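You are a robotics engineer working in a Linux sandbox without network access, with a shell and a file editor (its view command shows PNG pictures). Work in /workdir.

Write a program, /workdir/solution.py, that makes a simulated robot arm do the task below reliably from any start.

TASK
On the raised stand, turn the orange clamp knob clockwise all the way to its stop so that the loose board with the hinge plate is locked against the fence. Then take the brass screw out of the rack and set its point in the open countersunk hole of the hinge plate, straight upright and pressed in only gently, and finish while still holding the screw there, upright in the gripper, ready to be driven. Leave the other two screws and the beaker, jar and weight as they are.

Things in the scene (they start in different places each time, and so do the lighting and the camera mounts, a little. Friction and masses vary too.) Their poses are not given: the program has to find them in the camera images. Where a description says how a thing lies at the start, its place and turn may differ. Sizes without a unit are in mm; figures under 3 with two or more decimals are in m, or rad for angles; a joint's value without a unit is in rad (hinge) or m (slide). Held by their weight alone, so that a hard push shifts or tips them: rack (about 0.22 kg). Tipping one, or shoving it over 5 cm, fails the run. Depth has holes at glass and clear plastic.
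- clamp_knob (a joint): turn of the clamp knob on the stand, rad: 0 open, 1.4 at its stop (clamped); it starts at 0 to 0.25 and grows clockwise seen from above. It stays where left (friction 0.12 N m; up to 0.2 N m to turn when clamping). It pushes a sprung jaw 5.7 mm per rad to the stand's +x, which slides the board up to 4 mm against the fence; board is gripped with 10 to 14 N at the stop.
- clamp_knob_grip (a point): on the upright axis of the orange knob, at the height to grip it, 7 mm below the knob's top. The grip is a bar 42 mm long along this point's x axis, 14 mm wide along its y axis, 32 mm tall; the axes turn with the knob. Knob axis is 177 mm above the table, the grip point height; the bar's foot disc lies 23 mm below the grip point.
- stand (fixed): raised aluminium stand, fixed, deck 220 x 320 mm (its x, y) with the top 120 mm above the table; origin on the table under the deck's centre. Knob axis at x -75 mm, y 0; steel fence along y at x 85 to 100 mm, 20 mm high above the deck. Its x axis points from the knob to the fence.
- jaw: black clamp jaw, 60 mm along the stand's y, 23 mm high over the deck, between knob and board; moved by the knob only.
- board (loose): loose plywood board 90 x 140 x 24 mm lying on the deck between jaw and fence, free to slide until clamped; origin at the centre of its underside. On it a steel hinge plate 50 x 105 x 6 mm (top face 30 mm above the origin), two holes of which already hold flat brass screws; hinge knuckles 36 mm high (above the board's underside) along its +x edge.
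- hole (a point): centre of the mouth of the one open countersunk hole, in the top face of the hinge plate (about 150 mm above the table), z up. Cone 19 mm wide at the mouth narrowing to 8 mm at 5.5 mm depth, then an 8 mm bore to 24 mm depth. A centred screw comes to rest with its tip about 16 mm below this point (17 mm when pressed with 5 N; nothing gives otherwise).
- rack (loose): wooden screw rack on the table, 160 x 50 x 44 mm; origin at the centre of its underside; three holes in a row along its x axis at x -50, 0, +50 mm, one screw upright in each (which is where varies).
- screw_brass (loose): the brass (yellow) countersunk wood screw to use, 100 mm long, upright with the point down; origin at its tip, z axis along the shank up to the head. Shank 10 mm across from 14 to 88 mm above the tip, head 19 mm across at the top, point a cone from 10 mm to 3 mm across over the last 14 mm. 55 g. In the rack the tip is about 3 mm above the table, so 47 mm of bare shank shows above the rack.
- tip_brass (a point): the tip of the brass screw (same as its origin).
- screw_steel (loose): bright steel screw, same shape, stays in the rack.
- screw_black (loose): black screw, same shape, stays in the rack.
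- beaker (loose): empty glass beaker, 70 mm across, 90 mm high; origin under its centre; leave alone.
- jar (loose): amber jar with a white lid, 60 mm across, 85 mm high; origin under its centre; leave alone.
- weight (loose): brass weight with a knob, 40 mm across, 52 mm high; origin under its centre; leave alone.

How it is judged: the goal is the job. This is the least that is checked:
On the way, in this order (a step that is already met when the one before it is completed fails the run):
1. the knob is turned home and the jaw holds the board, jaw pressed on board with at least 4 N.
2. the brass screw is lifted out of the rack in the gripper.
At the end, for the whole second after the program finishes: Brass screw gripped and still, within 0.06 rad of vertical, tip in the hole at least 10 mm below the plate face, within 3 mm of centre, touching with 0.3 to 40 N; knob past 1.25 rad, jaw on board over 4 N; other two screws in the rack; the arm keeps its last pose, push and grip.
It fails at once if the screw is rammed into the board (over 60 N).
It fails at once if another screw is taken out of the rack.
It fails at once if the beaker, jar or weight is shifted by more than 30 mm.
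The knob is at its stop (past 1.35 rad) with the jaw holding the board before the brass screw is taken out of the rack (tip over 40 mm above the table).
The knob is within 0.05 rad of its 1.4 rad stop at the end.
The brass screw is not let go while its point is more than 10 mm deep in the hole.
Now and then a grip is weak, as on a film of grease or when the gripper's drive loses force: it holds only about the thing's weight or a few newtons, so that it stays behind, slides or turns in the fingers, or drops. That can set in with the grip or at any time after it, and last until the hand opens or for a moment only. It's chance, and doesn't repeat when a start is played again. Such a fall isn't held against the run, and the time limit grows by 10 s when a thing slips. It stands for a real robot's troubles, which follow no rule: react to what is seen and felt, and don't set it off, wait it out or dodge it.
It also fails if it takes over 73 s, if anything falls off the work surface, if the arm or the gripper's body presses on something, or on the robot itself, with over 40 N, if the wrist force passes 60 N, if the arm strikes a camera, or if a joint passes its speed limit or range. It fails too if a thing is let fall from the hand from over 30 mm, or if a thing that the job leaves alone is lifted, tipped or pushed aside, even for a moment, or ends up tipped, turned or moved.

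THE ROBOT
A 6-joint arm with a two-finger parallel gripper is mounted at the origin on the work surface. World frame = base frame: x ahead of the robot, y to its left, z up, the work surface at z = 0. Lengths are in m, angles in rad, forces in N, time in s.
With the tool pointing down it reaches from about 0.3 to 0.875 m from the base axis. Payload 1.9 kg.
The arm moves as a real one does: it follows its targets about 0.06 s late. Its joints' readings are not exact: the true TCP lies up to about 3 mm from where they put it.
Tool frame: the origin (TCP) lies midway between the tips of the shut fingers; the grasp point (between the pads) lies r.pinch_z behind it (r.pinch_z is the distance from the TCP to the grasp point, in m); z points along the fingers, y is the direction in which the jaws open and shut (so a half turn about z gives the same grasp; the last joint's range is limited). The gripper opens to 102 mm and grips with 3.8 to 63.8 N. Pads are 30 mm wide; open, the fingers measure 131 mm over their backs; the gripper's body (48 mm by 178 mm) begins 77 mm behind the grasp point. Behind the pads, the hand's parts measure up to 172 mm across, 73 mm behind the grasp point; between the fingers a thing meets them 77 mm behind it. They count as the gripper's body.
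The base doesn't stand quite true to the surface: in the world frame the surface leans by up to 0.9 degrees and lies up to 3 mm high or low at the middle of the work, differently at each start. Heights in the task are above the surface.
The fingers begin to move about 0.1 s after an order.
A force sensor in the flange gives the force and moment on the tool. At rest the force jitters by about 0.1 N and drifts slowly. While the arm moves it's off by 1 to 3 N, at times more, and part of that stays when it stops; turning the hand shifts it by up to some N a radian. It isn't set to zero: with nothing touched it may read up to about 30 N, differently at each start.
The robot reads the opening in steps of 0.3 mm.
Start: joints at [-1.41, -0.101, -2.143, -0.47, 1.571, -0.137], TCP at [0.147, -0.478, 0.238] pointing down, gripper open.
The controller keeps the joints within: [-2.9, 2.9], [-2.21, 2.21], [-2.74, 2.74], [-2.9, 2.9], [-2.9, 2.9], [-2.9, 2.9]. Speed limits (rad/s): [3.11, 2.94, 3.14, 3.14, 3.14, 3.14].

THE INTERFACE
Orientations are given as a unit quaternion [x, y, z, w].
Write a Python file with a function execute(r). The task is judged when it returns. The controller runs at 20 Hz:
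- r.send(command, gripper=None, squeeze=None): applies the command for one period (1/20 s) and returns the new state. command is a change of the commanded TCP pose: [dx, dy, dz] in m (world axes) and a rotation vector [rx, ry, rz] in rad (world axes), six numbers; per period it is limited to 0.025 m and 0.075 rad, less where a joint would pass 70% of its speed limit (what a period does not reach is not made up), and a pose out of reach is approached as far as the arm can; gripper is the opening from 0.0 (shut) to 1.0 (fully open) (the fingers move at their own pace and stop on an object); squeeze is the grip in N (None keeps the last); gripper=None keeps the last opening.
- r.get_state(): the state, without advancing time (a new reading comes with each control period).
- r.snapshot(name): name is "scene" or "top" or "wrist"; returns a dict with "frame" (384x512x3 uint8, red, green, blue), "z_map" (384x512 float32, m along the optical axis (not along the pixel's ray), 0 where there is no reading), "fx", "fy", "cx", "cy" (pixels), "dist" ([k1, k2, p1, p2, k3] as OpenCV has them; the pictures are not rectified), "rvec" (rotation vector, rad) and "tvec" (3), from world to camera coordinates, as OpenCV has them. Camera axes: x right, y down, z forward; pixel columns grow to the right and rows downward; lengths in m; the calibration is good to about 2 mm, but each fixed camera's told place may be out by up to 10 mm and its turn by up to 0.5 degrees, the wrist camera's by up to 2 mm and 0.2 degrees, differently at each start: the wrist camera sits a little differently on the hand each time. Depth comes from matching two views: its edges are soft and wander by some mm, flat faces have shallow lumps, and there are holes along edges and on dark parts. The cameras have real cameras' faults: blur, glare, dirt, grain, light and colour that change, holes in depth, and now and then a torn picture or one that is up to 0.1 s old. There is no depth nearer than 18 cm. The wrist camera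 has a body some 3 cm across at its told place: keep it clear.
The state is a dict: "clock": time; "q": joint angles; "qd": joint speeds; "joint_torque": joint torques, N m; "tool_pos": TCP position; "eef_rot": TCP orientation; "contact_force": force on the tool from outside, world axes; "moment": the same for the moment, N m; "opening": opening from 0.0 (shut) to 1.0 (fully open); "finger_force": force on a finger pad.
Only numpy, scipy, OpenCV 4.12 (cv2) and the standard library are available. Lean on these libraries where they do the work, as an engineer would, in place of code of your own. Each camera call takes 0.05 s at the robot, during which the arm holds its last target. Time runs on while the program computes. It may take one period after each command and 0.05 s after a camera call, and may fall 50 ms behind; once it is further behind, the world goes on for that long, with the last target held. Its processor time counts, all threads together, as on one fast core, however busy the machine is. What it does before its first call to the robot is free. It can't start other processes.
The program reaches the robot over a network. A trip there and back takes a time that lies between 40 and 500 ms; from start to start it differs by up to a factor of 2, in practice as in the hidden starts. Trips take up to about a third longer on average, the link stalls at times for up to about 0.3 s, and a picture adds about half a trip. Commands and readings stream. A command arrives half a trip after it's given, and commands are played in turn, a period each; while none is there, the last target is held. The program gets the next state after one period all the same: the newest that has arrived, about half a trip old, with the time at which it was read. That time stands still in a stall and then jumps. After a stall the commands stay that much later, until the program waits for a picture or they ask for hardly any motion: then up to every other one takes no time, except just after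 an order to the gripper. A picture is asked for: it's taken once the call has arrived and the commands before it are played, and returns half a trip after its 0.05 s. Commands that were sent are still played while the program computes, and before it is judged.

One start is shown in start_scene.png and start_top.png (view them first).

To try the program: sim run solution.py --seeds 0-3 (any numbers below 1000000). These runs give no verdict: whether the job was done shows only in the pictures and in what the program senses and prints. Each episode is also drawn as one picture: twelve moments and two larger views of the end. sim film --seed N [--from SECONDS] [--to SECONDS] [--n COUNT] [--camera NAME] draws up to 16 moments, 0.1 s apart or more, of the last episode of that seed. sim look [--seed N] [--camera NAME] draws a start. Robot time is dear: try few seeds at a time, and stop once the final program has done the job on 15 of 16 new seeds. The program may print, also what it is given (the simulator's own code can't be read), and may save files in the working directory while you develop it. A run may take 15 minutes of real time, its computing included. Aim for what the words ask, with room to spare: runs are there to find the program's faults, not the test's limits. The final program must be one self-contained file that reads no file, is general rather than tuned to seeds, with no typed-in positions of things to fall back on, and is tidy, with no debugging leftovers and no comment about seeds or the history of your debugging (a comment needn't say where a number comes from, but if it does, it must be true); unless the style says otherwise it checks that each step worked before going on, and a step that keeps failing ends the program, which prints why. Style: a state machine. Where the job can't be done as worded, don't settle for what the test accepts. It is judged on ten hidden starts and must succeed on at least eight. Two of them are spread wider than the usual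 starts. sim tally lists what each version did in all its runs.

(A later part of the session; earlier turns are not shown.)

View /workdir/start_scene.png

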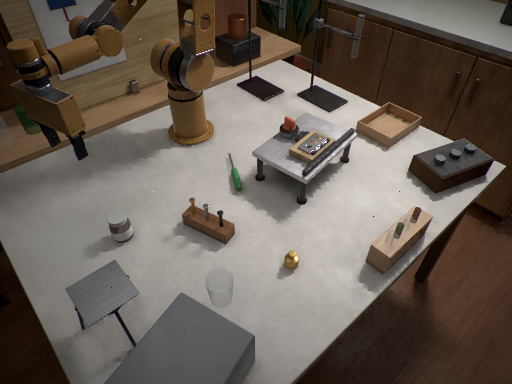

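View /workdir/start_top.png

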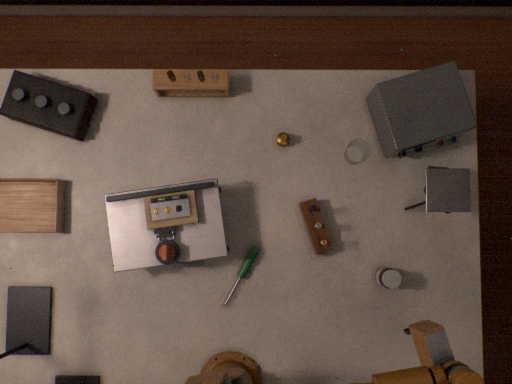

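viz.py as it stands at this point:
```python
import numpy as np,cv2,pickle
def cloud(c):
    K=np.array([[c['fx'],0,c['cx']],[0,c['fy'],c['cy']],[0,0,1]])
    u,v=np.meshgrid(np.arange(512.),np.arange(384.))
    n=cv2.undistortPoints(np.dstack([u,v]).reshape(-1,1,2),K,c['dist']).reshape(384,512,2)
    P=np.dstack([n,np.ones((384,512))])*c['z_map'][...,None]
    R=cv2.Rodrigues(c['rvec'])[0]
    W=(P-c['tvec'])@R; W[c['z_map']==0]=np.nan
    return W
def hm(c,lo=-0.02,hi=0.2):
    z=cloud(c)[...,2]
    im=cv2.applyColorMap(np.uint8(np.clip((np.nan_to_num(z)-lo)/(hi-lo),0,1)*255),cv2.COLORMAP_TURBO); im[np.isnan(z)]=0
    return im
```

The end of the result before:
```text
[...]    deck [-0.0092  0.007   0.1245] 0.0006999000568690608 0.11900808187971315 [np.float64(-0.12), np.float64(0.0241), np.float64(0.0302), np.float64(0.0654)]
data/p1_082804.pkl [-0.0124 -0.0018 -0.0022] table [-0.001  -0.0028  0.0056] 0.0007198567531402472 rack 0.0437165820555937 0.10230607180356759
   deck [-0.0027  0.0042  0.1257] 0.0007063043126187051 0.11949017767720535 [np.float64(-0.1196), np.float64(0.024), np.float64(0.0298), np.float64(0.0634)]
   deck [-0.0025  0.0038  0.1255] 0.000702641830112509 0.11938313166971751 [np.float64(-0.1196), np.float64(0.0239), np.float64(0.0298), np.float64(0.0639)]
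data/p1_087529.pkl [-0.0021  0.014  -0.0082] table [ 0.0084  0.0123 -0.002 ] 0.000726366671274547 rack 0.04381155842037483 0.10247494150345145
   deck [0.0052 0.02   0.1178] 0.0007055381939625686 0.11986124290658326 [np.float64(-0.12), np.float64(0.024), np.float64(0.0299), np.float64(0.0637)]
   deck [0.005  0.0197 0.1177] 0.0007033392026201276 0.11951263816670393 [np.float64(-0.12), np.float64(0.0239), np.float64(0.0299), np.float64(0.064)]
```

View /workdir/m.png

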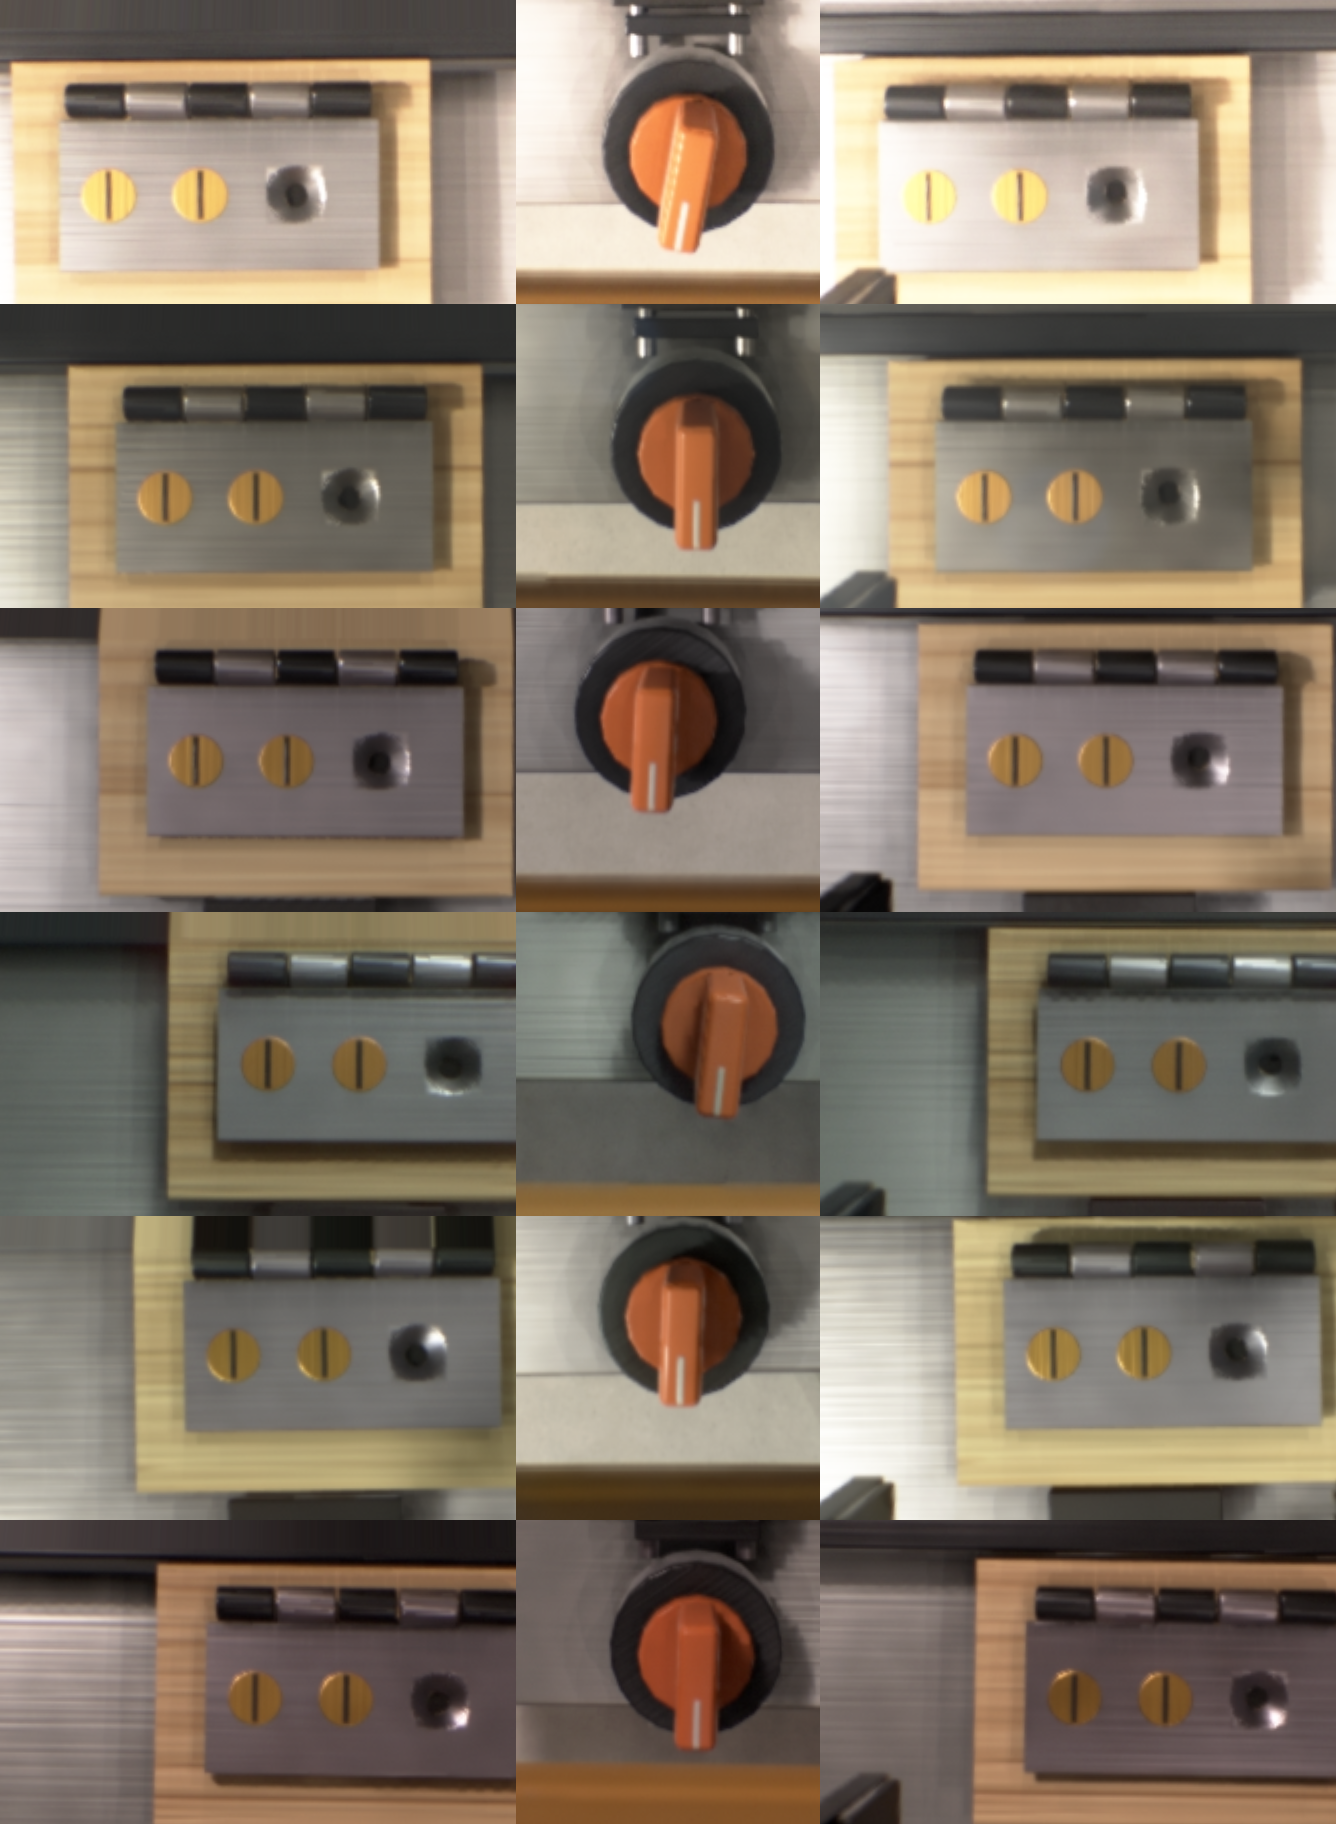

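```bash
cd /workdir; cat > p2.py <<'E'
TAG='p2'
def fit_plane(P,z):
    A=np.c_[P[:,:2],np.ones(len(P))]; pl=z.copy()
    pl[2]+=np.median((P[:,2]-A@pl)[abs(P[:,2]-A@pl)<0.018])
    for b in (0.008,0.004,0.002):
        k=abs(A@pl-P[:,2])<b; pl=np.linalg.lstsq(A[k],P[k,2],rcond=None)[0]
    return pl
def on(pl,xy,h=0):
    xy=np.asarray(xy)[...,:2]; return np.concatenate([xy,(xy@pl[:2]+pl[2]+h)[...,None]],-1)
def fit_circle(pic,pl,h,c,rad,search):
    a=np.linspace(0,2*np.pi,48,endpoint=False); u=np.c_[np.cos(a),np.sin(a)]; c=c[:2]
    for span,st in((search,0.0005),(0.0006,0.0001)):
        g=c+np.mgrid[-span:span+1e-9:st,-span:span+1e-9:st].reshape(2,-1).T
        d=pic.sample(on(pl,g[:,None]+u*(rad-0.0007),h))-pic.sample(on(pl,g[:,None]+u*(rad+0.0007),h))
        s=np.sqrt(np.linalg.norm(d,axis=2)).mean(1); c=g[s.argmax()]
    return c,s.max()
def see_knob(p,pl,c):
    P,col=p.cloud(2); d=fit_plane(P,pl); h=P[:,2]-on(d,P)[:,2]
    k=(h>0.058)&(h<0.07)&(np.linalg.norm(P[:,:2]-c[:2],axis=1)<0.05)&(col[:,0]>1.4*col[:,2])
    m=P[k,:2].mean(0); v=np.linalg.svd(P[k,:2]-m,full_matrices=False)[2][0]
    cc,s=fit_circle(p,d,0.034,m,0.022,0.005); print('knob',m,cc,s,wrap(np.arctan2(v[1],v[0]),np.pi))
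    return d,cc,np.arctan2(v[1],v[0])
def execute(r):
    a=Arm(r); p=a.look('top')
    g,plane=height_map(p.cloud()[0]); c,yaw,e=find_stand(g); rc,ry,re=find_rack(g)
    def shot():
        a.wait(0.5); return a.look()
    S=lambda x,y,z: np.r_[c,0]+turn(yaw).apply([x,y,z])
    a.move(S(-0.11,0,0.235),down(yaw-1.4)); d,k1,_=see_knob(shot(),plane+[0,0,.12],S(-.075,0,0))
    def view(y):
        a.move(on(d,k1,0.105)+turn(y).apply([-0.04,0.005,0]),down(y)); return see_knob(shot(),d,k1)
    _,ka,_=view(yaw-1.4); d,kb,b=view(yaw)
    Ra,Rb=turn(yaw-1.4).as_matrix()[:2,:2],turn(yaw).as_matrix()[:2,:2]
    e=np.linalg.solve(Ra-Rb,ka-kb); k=kb-Rb@e; print('cam err',e)
    b=yaw+wrap(b-yaw,np.pi); print('angle',yaw-b)
    a.step(gripper=0.4); a.move(on(d,k,0.08),down(b)); a.move(on(d,k,0.057-0.0115),speed=0.1); a.wait(0.4)
    f0=a.state['contact_force'].copy(); m0=a.state['moment'].copy()
    def pr(t): s=a.state; print(t,round(s['clock'],2),(s['tool_pos']-a.pos)*1e3,s['contact_force']-f0,s['moment']-m0,round(s['opening']*102,1),round(s['finger_force'],1),(Rotation.from_quat(s['eef_rot'])*a.rot.inv()).as_rotvec()[2].round(4))
    a.step(gripper=0,squeeze=25); a.wait(0.8); pr('grip')
    for ang in (0.5,0.9,1.3):
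        a.move(a.pos,down(yaw-ang)); a.wait(0.2); pr(ang)
    while ang<1.55 and abs((a.state['moment']-m0)[2])<0.6:
        ang+=0.01; a.step(rot=down(yaw-ang)); pr(round(ang,2))
    a.wait(0.3); pr('end'); a.move(a.pos,down(yaw-ang+0.04)); a.step(gripper=0.5); a.wait(0.4); a.move(on(d,k,0.09)); a.step(gripper=1); view(yaw-1.4); print('yaw',yaw)
    a.move(S(-0.02,0,0.23),down(yaw)); p=shot()
    P,col=p.cloud(); d=fit_plane(P,d); h=P[:,2]-on(d,P)[:,2]
    Q=P[(abs(h-0.0305)<0.0015)&(col[:,0]>1.7*col[:,2])]; m=np.median(Q,0)[:2]; ey=turn(yaw).apply([0,1,0])[:2]
    d1,s1=fit_circle(p,d,.03,m+ey*.015,.009,.014); d2,s2=fit_circle(p,d,.03,m-ey*.015,.009,.014)
    h0=d2+(d2-d1)*31/30; h1,s=fit_circle(p,d,.03,h0,.0097,.003); print('hole',np.linalg.norm(d1-d2),h0,h1,s1,s2,s); hole=h1-Rb@e
    a.move(np.r_[rc,0.235]+turn(ry).apply([-.04,0,0]),down(ry)); a.move(a.pos-[0,0,.08]); p=shot()
    P,col=p.cloud(); t=fit_plane(P,plane); h=P[:,2]-on(t,P)[:,2]; best=[]
    for x in(-.05,0,.05):
        k=(abs(h-.103)<.006)&(np.linalg.norm(P[:,:2]-rc-turn(ry).apply([x,0,0])[:2],axis=1)<.027)
        if k.sum()<5: continue
        cl=np.median(col[k],0); cc,s=fit_circle(p,t,.103,P[k].mean(0),.0095,.004); print(k.sum(),cl,P[k].mean(0),cc,s); best.append(((cl[1]-cl[2])/(cl[1]+20),tuple(cc)))
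    sc=np.array(max(best)[1])-turn(ry).as_matrix()[:2,:2]@e
    a.step(gripper=0.36); a.move(on(t,sc,.125)); shot(); a.move(on(t,sc,.064),speed=.1); shot()
    f0=a.state['contact_force'].copy(); m0=a.state['moment'].copy()
    a.step(gripper=0,squeeze=40); a.wait(0.5); shot(); pr('grip')
    a.move(on(t,sc,.13),speed=.08); shot(); pr('lift'); a.move(on(t,sc,.28)); shot(); a.look('scene')
    a.move(on(d,hole,.16),down(yaw)); a.move(on(d,hole,.03+.061+.03)); shot(); a.move(on(d,hole,.03+.061+.003)); shot()
    f0=a.state['contact_force'].copy(); m0=a.state['moment'].copy()
    for i in range(55):
        a.step(a.pos-[0,0,.0005])
        if i>28 or i%4==0: pr((i+1)*.5-3)
        if (a.state['contact_force']-f0)[2]>3: break
    for i in range(4): a.wait(0.2); pr('hold')
    shot()
E
cat base.py p2.py logger.py > probe2.py; sim run probe2.py --seeds 0-1
```

```text
seed 0: ran (34.21 s, 0.21 s of it while the program computed)
  peaks (forces smoothed over 0.04 s; joint_speed as a share of its limit): {'wrist_N': 27.38, 'joint_speed': 0.44}
  printed:
    knob [0.4697 0.0682] [0.4691 0.0698] 7.638233 -0.14186045265006797
    knob [0.4695 0.0689] [0.469 0.07 ] 9.172267 -0.14210624381292014
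    knob [0.4694 0.0657] [0.4681 0.0667] 9.06626 -0.14650603021630726
    cam err [-0.0025 -0.0011]
    angle 0.17031105556284665
    grip 8.57 [ 0.2717 -0.8292  1.6776] [-4.6086 -1.2867  2.8116] [-0.019   0.9886  0.098 ] 14.0 25.0 -0.0002
    0.5 9.17 [ 0.2464 -0.9641  1.659 ] [-8.8105 -2.4473  5.9391] [-0.322   2.16    0.1339] 14.0 25.0 -0.0001
    0.9 9.82 [ 0.1686 -1.1492  1.6273] [-10.642   -2.0229  10.4878] [-0.3099  3.0919  0.1586] 14.0 25.0 0.0003
    1.3 10.47 [ 0.023  -1.2861  1.5877] [-12.9411  -1.7815  14.6055] [-0.3385  4.0482  0.2299] 14.0 25.0 0.0004
    1.31 10.52 [ 0.0243 -1.2888  1.5935] [-13.2307  -1.8722  14.4632] [-0.3388  4.052   0.2298] 14.0 25.0 0.0097
    1.32 10.57 [ 0.0221 -1.2868  1.59  ] [-13.3514  -2.0911  14.4821] [-0.3329  4.0585  0.2303] 14.0 25.0 0.0195
    1.33 10.62 [ 0.021  -1.2821  1.5898] [-13.2207  -2.2708  14.7507] [-0.3388  4.0887  0.2324] 14.0 25.0 0.0254
    1.34 10.67 [ 0.0157 -1.2816  1.5855] [-13.1113  -2.5046  15.4153] [-0.3596  4.1617  0.2266] 14.0 25.0 0.0267
    1.35 10.72 [ 0.0116 -1.2847  1.581 ] [-13.701   -2.3586  16.106 ] [-0.3306  4.2061  0.2306] 14.0 25.0 0.0271
    1.36 10.77 [-0.0014 -1.2931  1.5692] [-14.3083  -2.2913  16.1238] [-0.326   4.2391  0.2308] 14.0 25.0 0.0272
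    1.37 10.82 [ 0.0084 -1.2808  1.5817] [-14.4291  -2.6809  16.147 ] [-0.3364  4.3223  0.2301] 14.0 25.0 0.0272
    1.38 10.87 [ 0.0049 -1.2881  1.5811] [-14.9203  -2.4637  16.4676] [-0.3408  4.4158  0.2348] 14.0 25.0 0.0272
    1.39 10.91 [-0.0031 -1.2881  1.5735] [-13.9695  -2.4566  16.4811] [-0.3409  4.4174  0.2387] 14.0 25.0 0.0289
    1.4 10.96 [-0.0021 -1.2932  1.5834] [-14.1568  -2.2863  16.0862] [-0.3487  4.4413  0.2394] 14.0 25.0 0.0289
    1.41 11.02 [-0.0136 -1.2943  1.5733] [-14.4567  -2.4833  16.5896] [-0.3266  4.4982  0.2405] 14.0 25.0 0.0272
    1.42 11.07 [-0.0145 -1.2983  1.5762] [-14.7284  -2.3145  16.6264] [-0.337   4.5586  0.244 ] 14.0 25.0 0.0272
    1.43 11.11 [-0.0163 -1.3207  1.576 ] [-15.1011  -2.9182  16.5243] [-0.3877  4.564   0.5558] 14.0 25.0 0.0295
    1.44 11.17 [ 0.0148 -1.3771  1.6008] [-14.1605  -2.6661  15.2312] [-0.4779  4.199   0.7749] 14.2 25.2 0.0288
    end 11.47 [ 0.0415 -1.5407  1.6212] [-11.6282  -3.4945  13.0736] [-0.6587  3.6789  0.9403] 14.7 25.8 0.0016
    knob [0.4688 0.0681] [0.469  0.0702] 9.977771 -1.3615379950175388
    yaw 0.023805025346539388
    hole 0.05912249244022013 [0.5847 0.019 ] [0.5826 0.0195] 6.875168 7.5583186 3.1402388
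    535 [89. 79. 72.] [ 0.4044 -0.1626  0.1061] [ 0.4042 -0.1619] 10.350726
    548 [241.  191.  104.5] [ 0.4422 -0.1966  0.1061] [ 0.4435 -0.1961] 6.8506303
    627 [192. 178. 164.] [ 0.4794 -0.2304  0.1062] [ 0.4793 -0.2304] 7.9401436
    grip 22.12 [ 0.5516 -0.7874  1.945 ] [-0.5908 -0.2439  0.0239] [-0.0839  0.0851  0.0083] 11.4 38.5 0.0001
    lift 23.6 [ 0.0909 -0.4286  0.394 ] [-0.3011  0.1438 -0.1458] [0.0007 0.0012 0.0036] 11.4 38.7 0.0001
    -2.5 28.76 [ 0.1356 -0.5058  1.4143] [0.0212 0.0739 0.2432] [-0.0018 -0.0066  0.0018] 11.4 38.7 -0.0
    -0.5 28.96 [ 0.8886 -0.5708  3.4913] [0.0416 0.0673 0.7491] [-0.0148  0.0021  0.0045] 11.4 38.7 -0.0
    1.5 29.16 [ 0.2647 -0.5176  2.0994] [ 0.5677 -0.6771  0.8814] [-0.0132 -0.0022  0.0033] 11.4 38.7 -0.0
    3.5 29.36 [ 0.1544 -0.5117  1.8284] [ 0.0313 -0.3207  0.8614] [ 0.0006 -0.0096  0.0036] 11.4 38.7 -0.0
    5.5 29.56 [ 0.1076 -0.5132  1.7495] [-0.2155  0.1874  0.3887] [0.0012 0.0045 0.0054] 11.4 38.7 -0.0001
    7.5 29.75 [ 0.0942 -0.5025  1.8019] [0.2573 0.5121 0.6805] [ 0.0021 -0.0127  0.0009] 11.4 38.7 -0.0
    9.5 29.96 [ 0.081  -0.3889  1.6994] [0.1127 0.4797 0.7069] [ 0.006  -0.0025  0.0093] 11.4 38.7 0.0002
    11.5 30.15 [ 0.0782 -0.378   1.783 ] [-0.0915 -0.0667  1.1633] [ 0.0093 -0.0101  0.0039] 11.4 38.7 0.0002
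    12.0 30.15 [ 0.0782 -0.378   2.283 ] [-0.0915 -0.0667  1.1633] [ 0.0093 -0.0101  0.0039] 11.4 38.7 0.0002
    12.5 30.15 [ 0.0782 -0.378   2.783 ] [-0.0915 -0.0667  1.1633] [ 0.0093 -0.0101  0.0039] 11.4 38.7 0.0002
    13.0 30.15 [ 0.0782 -0.378   3.283 ] [-0.0915 -0.0667  1.1633] [ 0.0093 -0.0101  0.0039] 11.4 38.7 0.0002
    13.5 30.36 [-0.0474 -0.3662  2.4352] [ 0.1901 -0.0374  0.9492] [ 0.0026 -0.0203 -0.0008] 11.4 38.7 0.0002
    14.0 30.4 [-0.0322 -0.3735  2.9404] [0.3023 0.0865 0.824 ] [ 0.0037 -0.0051 -0.0041] 11.4 38.7 0.0002
    14.5 30.45 [ 0.1724 -0.3914  3.5411] [ 0.2988 -0.0467  0.9617] [-0.0016 -0.0189 -0.0036] 11.4 38.7 0.0002
    15.0 30.51 [ 0.2646 -0.3964  3.7159] [ 0.2312 -0.0172  0.8441] [ 0.0064 -0.0113 -0.0054] 11.4 38.7 0.0002
    15.5 30.55 [ 0.2213 -0.3935  3.7346] [ 0.2104 -0.5095  0.9008] [ 0.0014 -0.0132  0.0033] 11.4 38.7 0.0002
    16.0 30.61 [ 0.1094 -0.3898  3.4269] [ 0.2894 -0.1682  0.8462] [ 0.0062 -0.0136 -0.0033] 11.4 38.7 0.0002
    16.5 30.66 [ 0.0601 -0.3794  3.2849] [ 0.1744 -0.2198  1.0286] [-0.0035 -0.0073 -0.0039] 11.4 38.7 0.0002
    17.0 30.71 [ 0.0453 -0.3838  3.222 ] [-0.0977  0.1334  1.0388] [ 0.0168 -0.0128 -0.0069] 11.4 38.7 0.0002
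    17.5 30.75 [ 0.0518 -0.3813  3.2957] [-0.379   0.3784  1.1208] [0.0145 0.0025 0.0032] 11.4 38.7 0.0002
    18.0 30.81 [ 0.0594 -0.3776  3.2248] [-0.0967  0.1342  1.2906] [ 0.017  -0.0097 -0.0032] 11.4 38.7 0.0002
    18.5 30.86 [ 0.0714 -0.3754  3.251 ] [0.0083 0.1728 1.2396] [ 0.0038 -0.018  -0.0015] 11.4 38.7 0.0002
    19.0 30.91 [ 0.0766 -0.3872  3.2735] [-0.081  -0.2248  1.3778] [ 0.0057 -0.0015  0.006 ] 11.4 38.7 0.0002
    19.5 30.96 [ 0.0833 -0.3877  3.2883] [-0.2713 -0.2791  1.5649] [-0.0019  0.0056  0.003 ] 11.4 38.7 0.0002
    20.0 31.0 [ 0.0741 -0.38    3.3645] [-0.0498 -0.1429  1.2595] [ 0.002  -0.012  -0.0089] 11.4 38.7 0.0002
    20.5 31.06 [ 0.0754 -0.3809  3.2852] [ 0.0122 -0.2341  1.0001] [-0.0008  0.0003  0.0033] 11.4 38.7 0.0002
    21.0 31.1 [ 0.0776 -0.3778  3.3667] [-0.071  -0.158   1.3593] [ 0.0042 -0.0066  0.0021] 11.4 38.7 0.0002
    21.5 31.15 [ 0.0763 -0.3863  3.3604] [ 0.1639 -0.1419  1.1616] [-0.0005 -0.0146  0.0011] 11.4 38.7 0.0002
    22.0 31.21 [ 0.0796 -0.3867  3.2735] [ 0.1679 -0.057   1.022 ] [-0.0045 -0.0127 -0.0007] 11.4 38.7 0.0002
    22.5 31.25 [ 0.0747 -0.3796  3.3574] [0.6103 0.0456 0.3575] [ 0.0041 -0.0166  0.0002] 11.4 38.7 0.0002
    23.0 31.31 [ 0.0766 -0.3859  3.2695] [0.6903 0.19   0.5159] [-0.0024 -0.0229 -0.0001] 11.4 38.7 0.0002
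    23.5 31.36 [ 0.0759 -0.388   3.2808] [ 0.2641 -0.0695  0.8291] [-0.0055 -0.0125  0.0032] 11.4 38.7 0.0001
    24.0 31.41 [ 0.0753 -0.3843  3.2752] [ 0.2465 -0.0087  1.0274] [ 0.0067 -0.0197  0.0002] 11.4 38.7 0.0002
    24.5 31.46 [ 0.0691 -0.3809  3.2689] [-0.0948  0.1201  1.0348] [-0.0016 -0.0114  0.0075] 11.4 38.7 0.0002
    hold 31.66 [ 0.0827 -0.3844  1.2865] [0.0574 0.0987 0.8672] [ 0.0019 -0.0023  0.0022] 11.4 38.7 0.0002
    hold 31.82 [-0.0516 -0.3737  0.4229] [ 0.2133 -0.0063  1.1562] [ 0.0056 -0.0057 -0.0064] 11.4 38.7 0.0001
    hold 32.06 [-0.0587 -0.3711  0.4141] [0.0328 0.0556 1.061 ] [ 0.0038 -0.0186 -0.0072] 11.4 38.7 0.0002
    hold 32.25 [-0.0552 -0.3769  0.4257] [ 0.2137 -0.0073  0.8816] [ 0.007  -0.002   0.0044] 11.4 38.7 0.0001
    LOG data/p2_094009.pkl
seed 1: ran (34.99 s, 0.21 s of it while the program computed)
  peaks (forces smoothed over 0.04 s; joint_speed as a share of its limit): {'wrist_N': 37.38, 'joint_speed': 0.48}
  printed:
    knob [0.4529 0.22  ] [0.4526 0.2213] 6.934094 0.29696185214956516
    knob [0.4534 0.2209] [0.4526 0.2216] 7.5663414 0.2881883695123908
    knob [0.4523 0.219 ] [0.4509 0.2189] 7.360016 0.28492033220087354
    cam err [-0.0024  0.0007]
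    angle 0.1121589504112448
    grip 9.04 [ 0.3314 -0.477   1.2125] [-5.9561 -2.7838  7.1838] [-0.4399  1.329   0.0254] 14.0 25.0 -0.0001
    0.5 9.68 [ 0.3791 -0.7331  1.2016] [-10.3104  -7.3236  11.0828] [-1.2136  2.6052  0.1268] 14.0 25.0 0.001
    0.9 10.34 [ 0.3802 -0.9706  1.1641] [-14.6367 -11.3421  15.8373] [-1.7102  3.5862  0.1318] 14.0 25.0 0.0006
    1.3 10.99 [ 0.32   -1.1338  1.1297] [-22.4685 -15.7124  23.7797] [-2.3611  5.2099  0.2159] 14.0 25.1 0.0007
    1.31 11.05 [ 0.3165 -1.1362  1.1273] [-22.6798 -15.4681  23.8564] [-2.37    5.203   0.2231] 14.0 25.1 0.0101
    1.32 11.1 [ 0.3178 -1.1334  1.128 ] [-22.6887 -15.6275  23.9475] [-2.3674  5.2045  0.2271] 14.0 25.1 0.0196
    1.33 11.15 [ 0.318  -1.1366  1.1282] [-22.6725 -15.8921  23.638 ] [-2.3876  5.241   0.2127] 14.0 25.1 0.0232
    1.34 11.19 [ 0.3153 -1.134   1.1224] [-23.0072 -15.6756  24.4966] [-2.388   5.2298  0.2196] 14.0 25.1 0.0257
    1.35 11.24 [ 0.3159 -1.1391  1.1255] [-23.3837 -15.7214  24.346 ] [-2.3764  5.2907  0.2195] 14.0 25.1 0.0259
    1.36 11.3 [ 0.3132 -1.1343  1.1315] [-23.7999 -16.0666  24.4871] [-2.3994  5.3575  0.2258] 14.0 25.1 0.0244
    1.37 11.34 [ 0.3189 -1.1394  1.1269] [-23.665  -15.7365  24.8597] [-2.4051  5.3365  0.2308] 14.0 25.1 0.026
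    1.38 11.39 [ 0.3263 -1.1436  1.1321] [-23.3599 -16.3946  24.6902] [-2.4356  5.4016  0.239 ] 14.0 25.1 0.026
    1.39 11.44 [ 0.3171 -1.1459  1.1297] [-23.8862 -16.9843  24.9712] [-2.4544  5.41    0.2328] 14.0 25.1 0.026
    1.4 11.5 [ 0.3085 -1.148   1.125 ] [-23.9663 -16.5795  25.1178] [-2.4362  5.445   0.2383] 14.0 25.1 0.0244
    1.41 11.55 [ 0.3101 -1.1442  1.1295] [-23.897  -16.5408  25.7637] [-2.4377  5.4218  0.2425] 14.0 25.1 0.0244
    1.42 11.59 [ 0.3105 -1.1477  1.1314] [-24.7156 -16.5261  25.3257] [-2.4581  5.4863  0.242 ] 14.0 25.2 0.026
    1.43 11.64 [ 0.3067 -1.1514  1.1254] [-24.6657 -17.0358  25.4497] [-2.4833  5.5449  0.2401] 14.0 25.2 0.0261
    1.44 11.69 [ 0.3071 -1.1417  1.129 ] [-24.0693 -16.4844  24.2919] [-2.3384  5.3193  0.4913] 14.0 25.2 0.0265
    1.45 11.73 [ 0.336  -1.1343  1.1528] [-21.4396 -16.1887  22.3799] [-2.1749  4.7591  0.6862] 14.2 25.3 0.0291
    end 12.04 [ 0.4054 -1.2432  1.1711] [-17.4216 -16.0331  18.3191] [-2.0509  3.8272  0.8765] 14.7 25.7 0.0019
    knob [0.4527 0.2203] [0.4522 0.2214] 7.068527 -1.0136548904902907
    yaw 0.39707928261211833
    hole 0.03020080763306502 [0.5681 0.2338] [0.5685 0.2341] 6.072674 6.1364427 7.070808
    546 [82. 61. 30.] [ 0.4638 -0.229   0.1051] [ 0.4629 -0.2274] 4.6414022
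    526 [26. 27. 26.] [ 0.5128 -0.2369  0.1052] [ 0.5125 -0.237 ] 5.411312
    673 [72. 75. 73.] [ 0.5621 -0.2449  0.1048] [ 0.5618 -0.2451] 5.7186875
    grip 23.19 [ 0.4873 -0.6931  1.661 ] [-0.1267 -0.4007 -0.1932] [-0.0798  0.0037 -0.0019] 11.4 38.6 0.0001
    lift 24.69 [ 0.098  -0.425   0.2811] [ 0.078  -0.0195 -0.5535] [-0.0018 -0.0066 -0.0024] 11.4 38.7 0.0001
    -2.5 30.21 [ 0.1068 -0.4687  1.1825] [ 0.0761  0.0954 -0.0621] [-0.006   0.0061  0.0114] 11.4 38.7 -0.0001
    -0.5 30.41 [ 0.7815 -0.2722  3.576 ] [0.4919 0.4807 0.4326] [-0.0048 -0.0031  0.0084] 11.4 38.7 -0.0001
    1.5 30.61 [ 0.3456 -0.3927  2.4705] [0.4204 0.4602 0.888 ] [-0.0033 -0.0023  0.0084] 11.4 38.7 -0.0001
    3.5 30.82 [ 0.1695 -0.4407  1.9237] [ 0.3421 -0.072   0.7683] [-0.0057 -0.0064  0.0055] 11.4 38.7 -0.0001
    5.5 31.01 [ 0.1191 -0.461   1.9258] [ 0.4181 -0.0586  0.5977] [ 0.0051 -0.0098  0.0096] 11.4 38.7 -0.0001
    7.5 31.21 [ 0.0939 -0.4692  1.8682] [0.1813 0.4718 0.6519] [ 0.0054 -0.0026  0.0111] 11.4 38.7 -0.0001
    9.5 31.41 [ 0.0527 -0.3401  1.8822] [ 0.3551 -0.2146  1.1451] [ 0.0192 -0.0166  0.0008] 11.4 38.7 0.0001
    11.5 31.61 [ 0.0566 -0.3317  1.8817] [-0.0475  0.1006  0.9737] [ 0.0721 -0.0206  0.0132] 11.4 38.8 0.0001
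    12.0 31.66 [ 0.0618 -0.3336  1.8882] [0.1947 0.1891 0.7736] [ 0.0854 -0.017   0.0163] 11.4 38.8 0.0001
    12.5 31.71 [ 0.0599 -0.3308  1.8907] [-0.1652  0.5669  0.7229] [ 0.11   -0.0101  0.0079] 11.4 38.8 0.0001
    13.0 31.76 [ 0.0604 -0.3243  1.8941] [0.1248 0.717  1.0249] [ 0.1237 -0.0101  0.0126] 11.4 38.8 0.0001
    13.5 31.82 [ 0.0598 -0.314   1.819 ] [-0.4145  0.7504  1.2646] [0.1502 0.0019 0.0133] 11.4 38.9 0.0001
    14.0 31.86 [ 0.0653 -0.3129  1.9059] [-0.4818  0.635   1.2305] [ 0.177  -0.0015  0.0101] 11.4 38.9 0.0001
    14.5 31.91 [ 0.0612 -0.3027  1.9083] [0.0027 1.214  1.0426] [0.1986 0.0225 0.0114] 11.4 38.9 0.0001
    15.0 31.96 [ 0.0717 -0.3067  1.9135] [-0.1183  1.436   1.1161] [0.243  0.0222 0.0103] 11.4 39.0 0.0001
    15.5 32.01 [ 0.0738 -0.2965  1.9273] [-0.2758  1.1904  1.2852] [0.2685 0.0399 0.0127] 11.4 39.0 0.0001
    16.0 32.06 [ 0.0804 -0.2959  1.9343] [0.026  1.3473 1.3721] [0.3074 0.0491 0.0075] 11.4 39.1 0.0001
    16.5 32.11 [ 0.0964 -0.2545  1.9761] [-0.1992  1.393   1.7694] [0.3234 0.0628 0.0113] 11.4 39.1 0.0002
    17.0 32.16 [ 0.2121 -0.2203  2.1276] [-0.402   1.2642  2.9756] [0.3135 0.0803 0.0076] 11.4 39.0 0.0002
    17.5 32.21 [ 0.4229 -0.1615  2.4329] [-0.5418  1.2905  4.3799] [0.3218 0.0956 0.0132] 11.4 39.0 0.0002
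    hold 32.42 [1.0018 0.0139 1.9283] [-0.5846  1.4344  8.2143] [0.3123 0.1184 0.0135] 11.4 38.8 0.0002
    hold 32.61 [1.0039 0.009  1.9283] [-0.584   1.4556  8.2031] [0.3092 0.124  0.0126] 11.4 38.8 0.0003
    hold 32.81 [1.0026 0.0011 1.9232] [-0.4619  1.4832  8.1793] [0.3181 0.1211 0.0001] 11.4 38.8 0.0002
    hold 33.01 [1.0098 0.0021 1.9323] [-0.5443  1.4994  8.1216] [0.3099 0.1243 0.0097] 11.4 38.8 0.0002
    LOG data/p2_067481.pkl
seed 0 drawn, picture: /workdir/pics/film_9_0.png
seed 1 drawn, picture: /workdir/pics/film_9_1.png
2 run
```

```bash
cd /workdir; python3 -c "
from viz import *
import glob,os
rows=[]
for f in sorted(glob.glob('data/p2_*'),key=os.path.getmtime):
    log,p=pickle.load(open(f,'rb')); print(len(p))
    z=lambda c:cv2.resize(c['frame'][140:305,155:320,::-1],None,fx=3,fy=3,interpolation=cv2.INTER_CUBIC)
    rows.append(np.hstack([z(p[i]) for i in (4,7,8,9)]));rows.append(np.hstack([z(p[i]) for i in (11,13,14,15)]))
cv2.imwrite('m.png',np.vstack(rows))"
```

View /workdir/m.png

View /workdir/pics/film_9_0.png

```text
16
16
```

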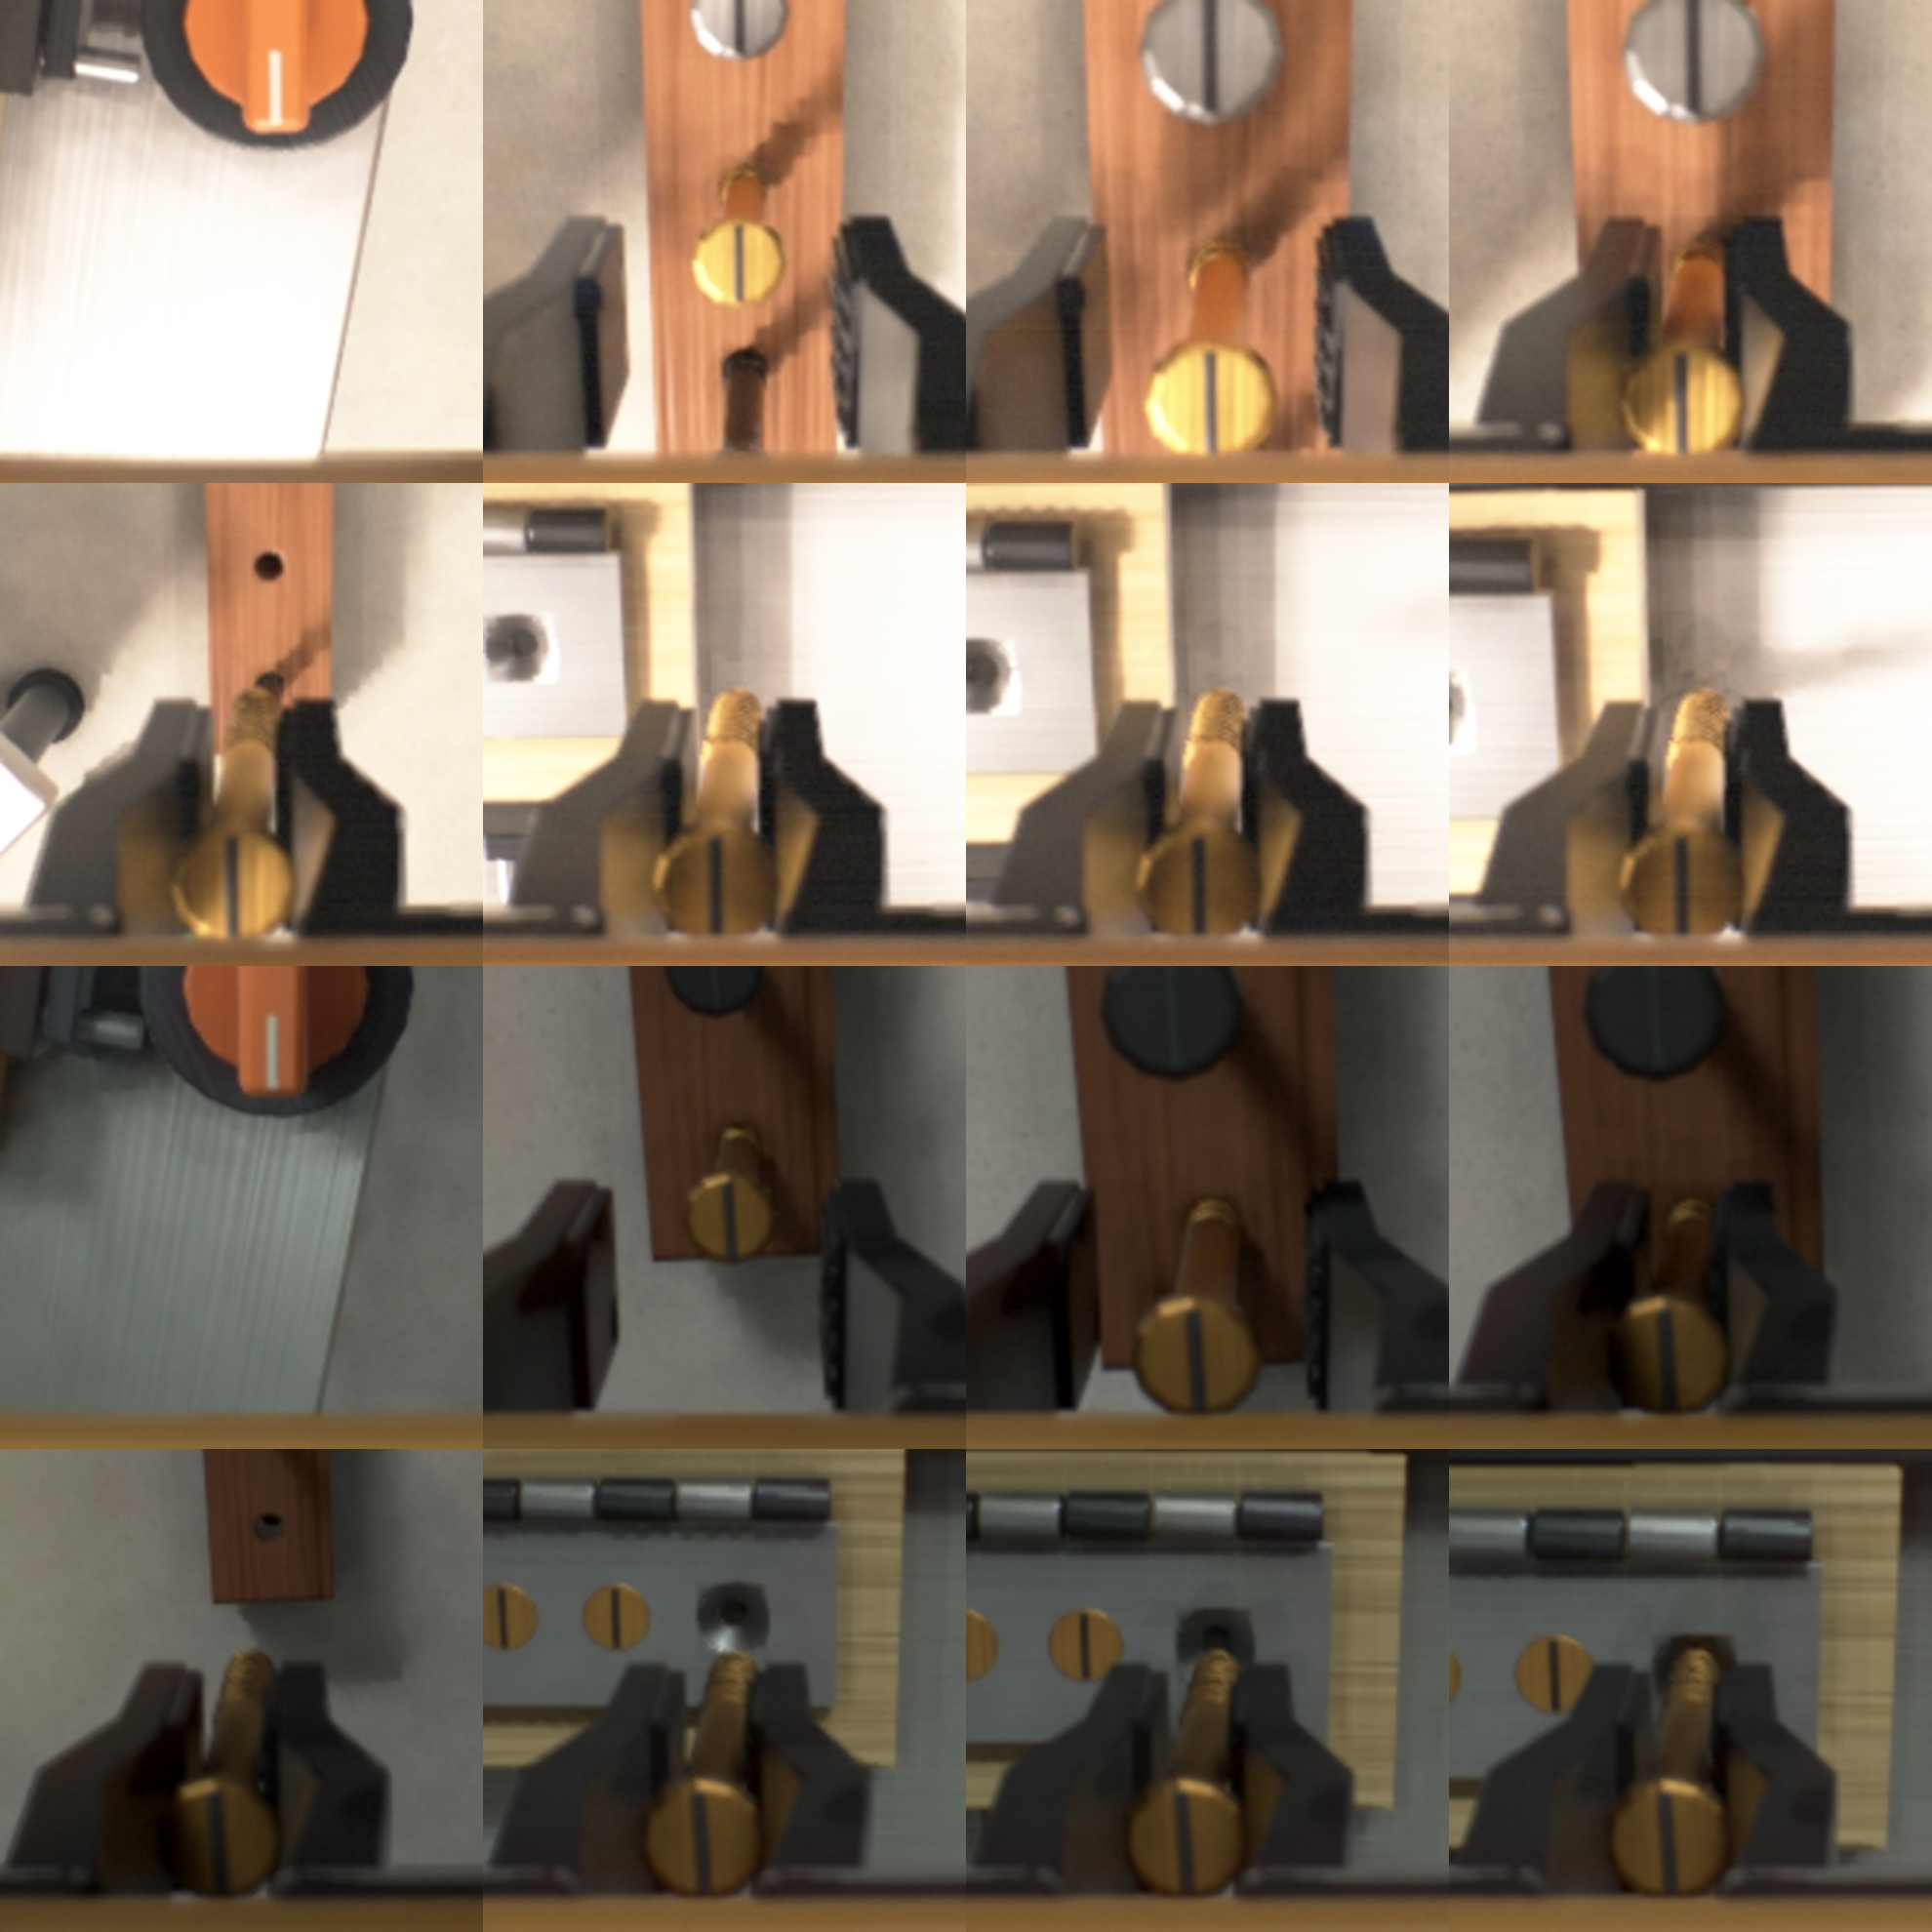

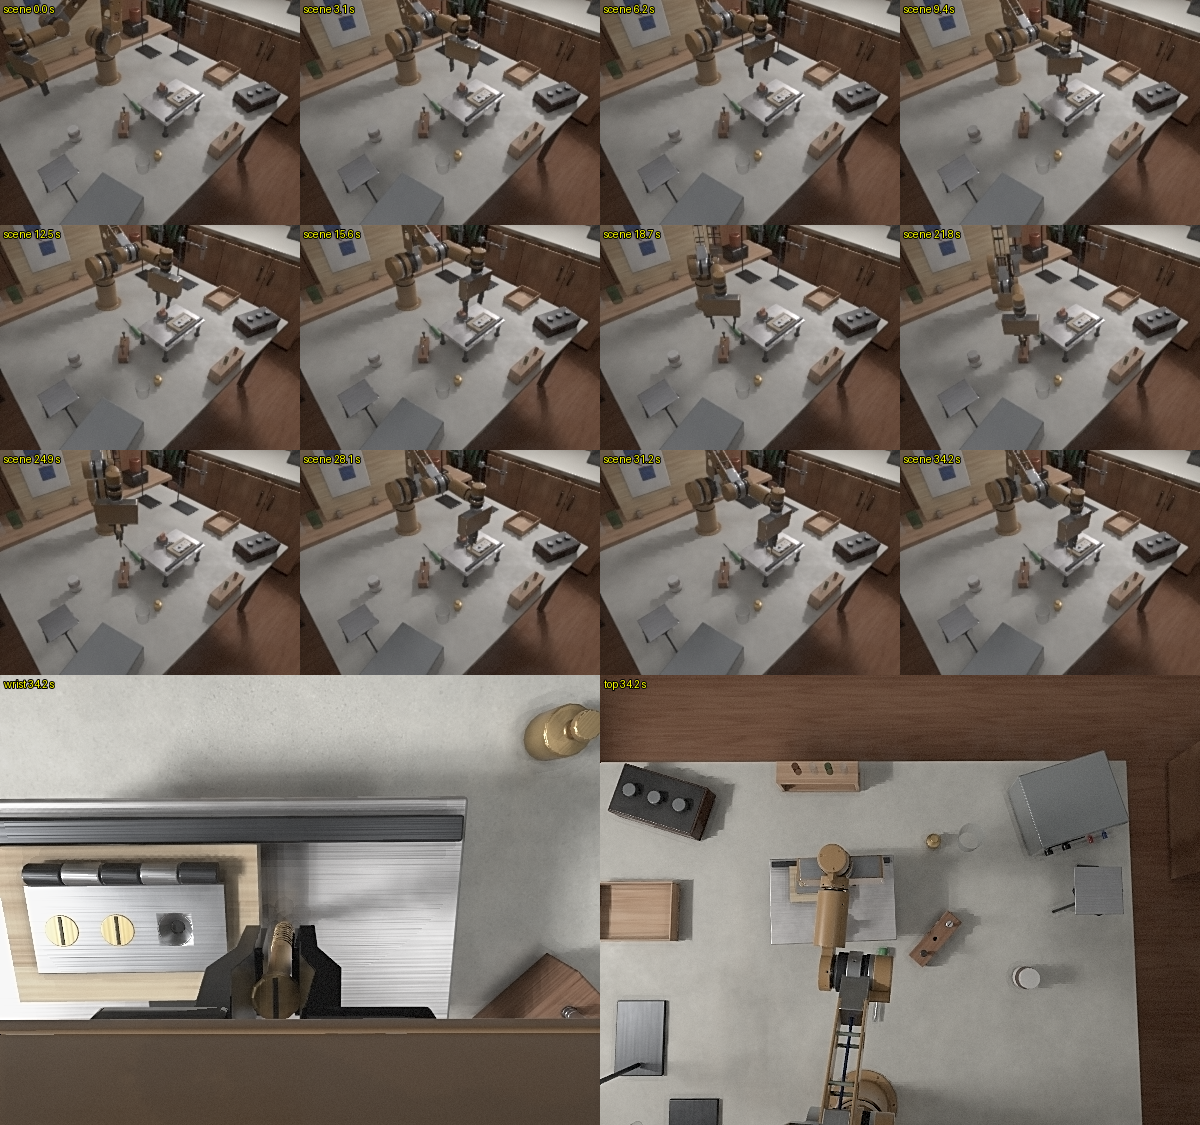

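```bash
cd /workdir; sed -n '1,/^def execute/p' p2.py | sed "s/'p2'/'p3'/" > p3.py; cat >> p3.py <<'E'
    a=Arm(r); p=a.look('top')
    g,plane=height_map(p.cloud()[0]); c,yaw,e=find_stand(g); rc,ry,re=find_rack(g); e=np.array([-.0024,.0007])
    def shot():
        a.wait(0.5); return a.look()
    def pr(t): s=a.state; print(t,round(s['clock'],2),(s['tool_pos']-a.pos)*1e3,s['contact_force']-f0,s['moment']-m0,round(s['opening']*102,1),round(s['finger_force'],1))
    a.move(np.r_[rc,0.16]+turn(ry).apply([-.04,0,0]),down(ry)); p=shot()
    P,col=p.cloud(); t=fit_plane(P,plane); h=P[:,2]-on(t,P)[:,2]
    k=(abs(h-.103)<.006)&(np.linalg.norm(P[:,:2]-rc-turn(ry).apply([-.05,0,0])[:2],axis=1)<.027)
    cc,s=fit_circle(p,t,.103,P[k].mean(0),.0095,.004)
    sc=cc-turn(ry).as_matrix()[:2,:2]@e
    a.step(gripper=0.3); a.move(on(t,sc,.125)); a.wait(.3)
    for z in (.062,.058,.054):
        a.move(on(t,sc,z),speed=.1); a.wait(.4)
        f0=a.state['contact_force'].copy(); m0=a.state['moment'].copy()
        for i in range(10):
            err=on(t,sc,z)-a.state['tool_pos']; a.step(a.pos+0.2*err); print(err*1e3)
        a.step(gripper=0,squeeze=30); shot(); pr(z); print((on(t,sc,z)-a.state['tool_pos'])*1e3)
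        if z>.055: a.step(gripper=.3); a.wait(.4)
    a.move(on(t,sc,.13),speed=.08); shot(); pr('lift')
E
cat base.py p3.py logger.py > probe3.py; sim run probe3.py --seeds 1
```

```text
seed 1: ran (12.89 s, 0.13 s of it while the program computed)
  peaks (forces smoothed over 0.04 s; joint_speed as a share of its limit): {'wrist_N': 2.22, 'joint_speed': 0.29}
  printed:
    [-0.4754  0.756  -1.7919]
    [-0.4814  0.7388 -1.7941]
    [-0.4868  0.733  -1.7938]
    [-0.5322  0.7321 -1.7347]
    [-0.6375  0.7409 -1.5738]
    [-0.5695  0.5946 -0.991 ]
    [-0.3332  0.36   -0.3642]
    [0.0073 0.0541 0.3793]
    [ 0.3168 -0.212   0.9786]
    [ 0.5418 -0.3936  1.3503]
    0.062 5.49 [-0.0101 -0.32    0.4336] [ 0.3356 -0.1316  0.2207] [-0.0069 -0.0081 -0.0013] 9.9 1.5
    [ 0.5401 -0.5008  1.0334]
    [-0.1481 -0.0405 -0.1244]
    [-0.1847 -0.0169 -0.1969]
    [-0.2131  0.0498 -0.2935]
    [-0.2258  0.1658 -0.4006]
    [-0.2401  0.3146 -0.5034]
    [-0.2517  0.4241 -0.5635]
    [-0.2788  0.5311 -0.6258]
    [-0.3412  0.6101 -0.7071]
    [-0.4049  0.6656 -0.7921]
    [-0.3406  0.6162 -0.7593]
    0.058 7.7 [ 0.0854 -0.7974  0.7243] [ 0.5198 -0.1036  1.3702] [0.0356 0.0132 0.0055] 9.1 29.9
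    [0.4404 0.1335 0.269 ]
    [0.159  0.0184 0.0673]
    [ 0.0391  0.0928 -0.1668]
    [-0.0217  0.1373 -0.2854]
    [-0.0819  0.179  -0.393 ]
    [-0.1192  0.2035 -0.4321]
    [-0.1407  0.2175 -0.4507]
    [-0.1712  0.2403 -0.4867]
    [-0.2588  0.2908 -0.5766]
    [-0.3375  0.3451 -0.6559]
    [-0.407   0.3979 -0.7382]
    0.054 9.9 [ 0.3026 -0.5666  0.8295] [ 0.5053 -0.0403  1.7407] [ 0.0133 -0.065   0.0003] 9.1 30.0
    [-0.0346  0.1421 -0.0059]
    lift 11.57 [-0.1781 -0.3303  0.0706] [ 0.3747 -0.2409 -1.08  ] [0.0016 0.0144 0.0073] 9.1 30.0
    LOG data/p3_067481.pkl
seed 1 drawn, picture: /workdir/pics/film_10_1.png
1 run
```

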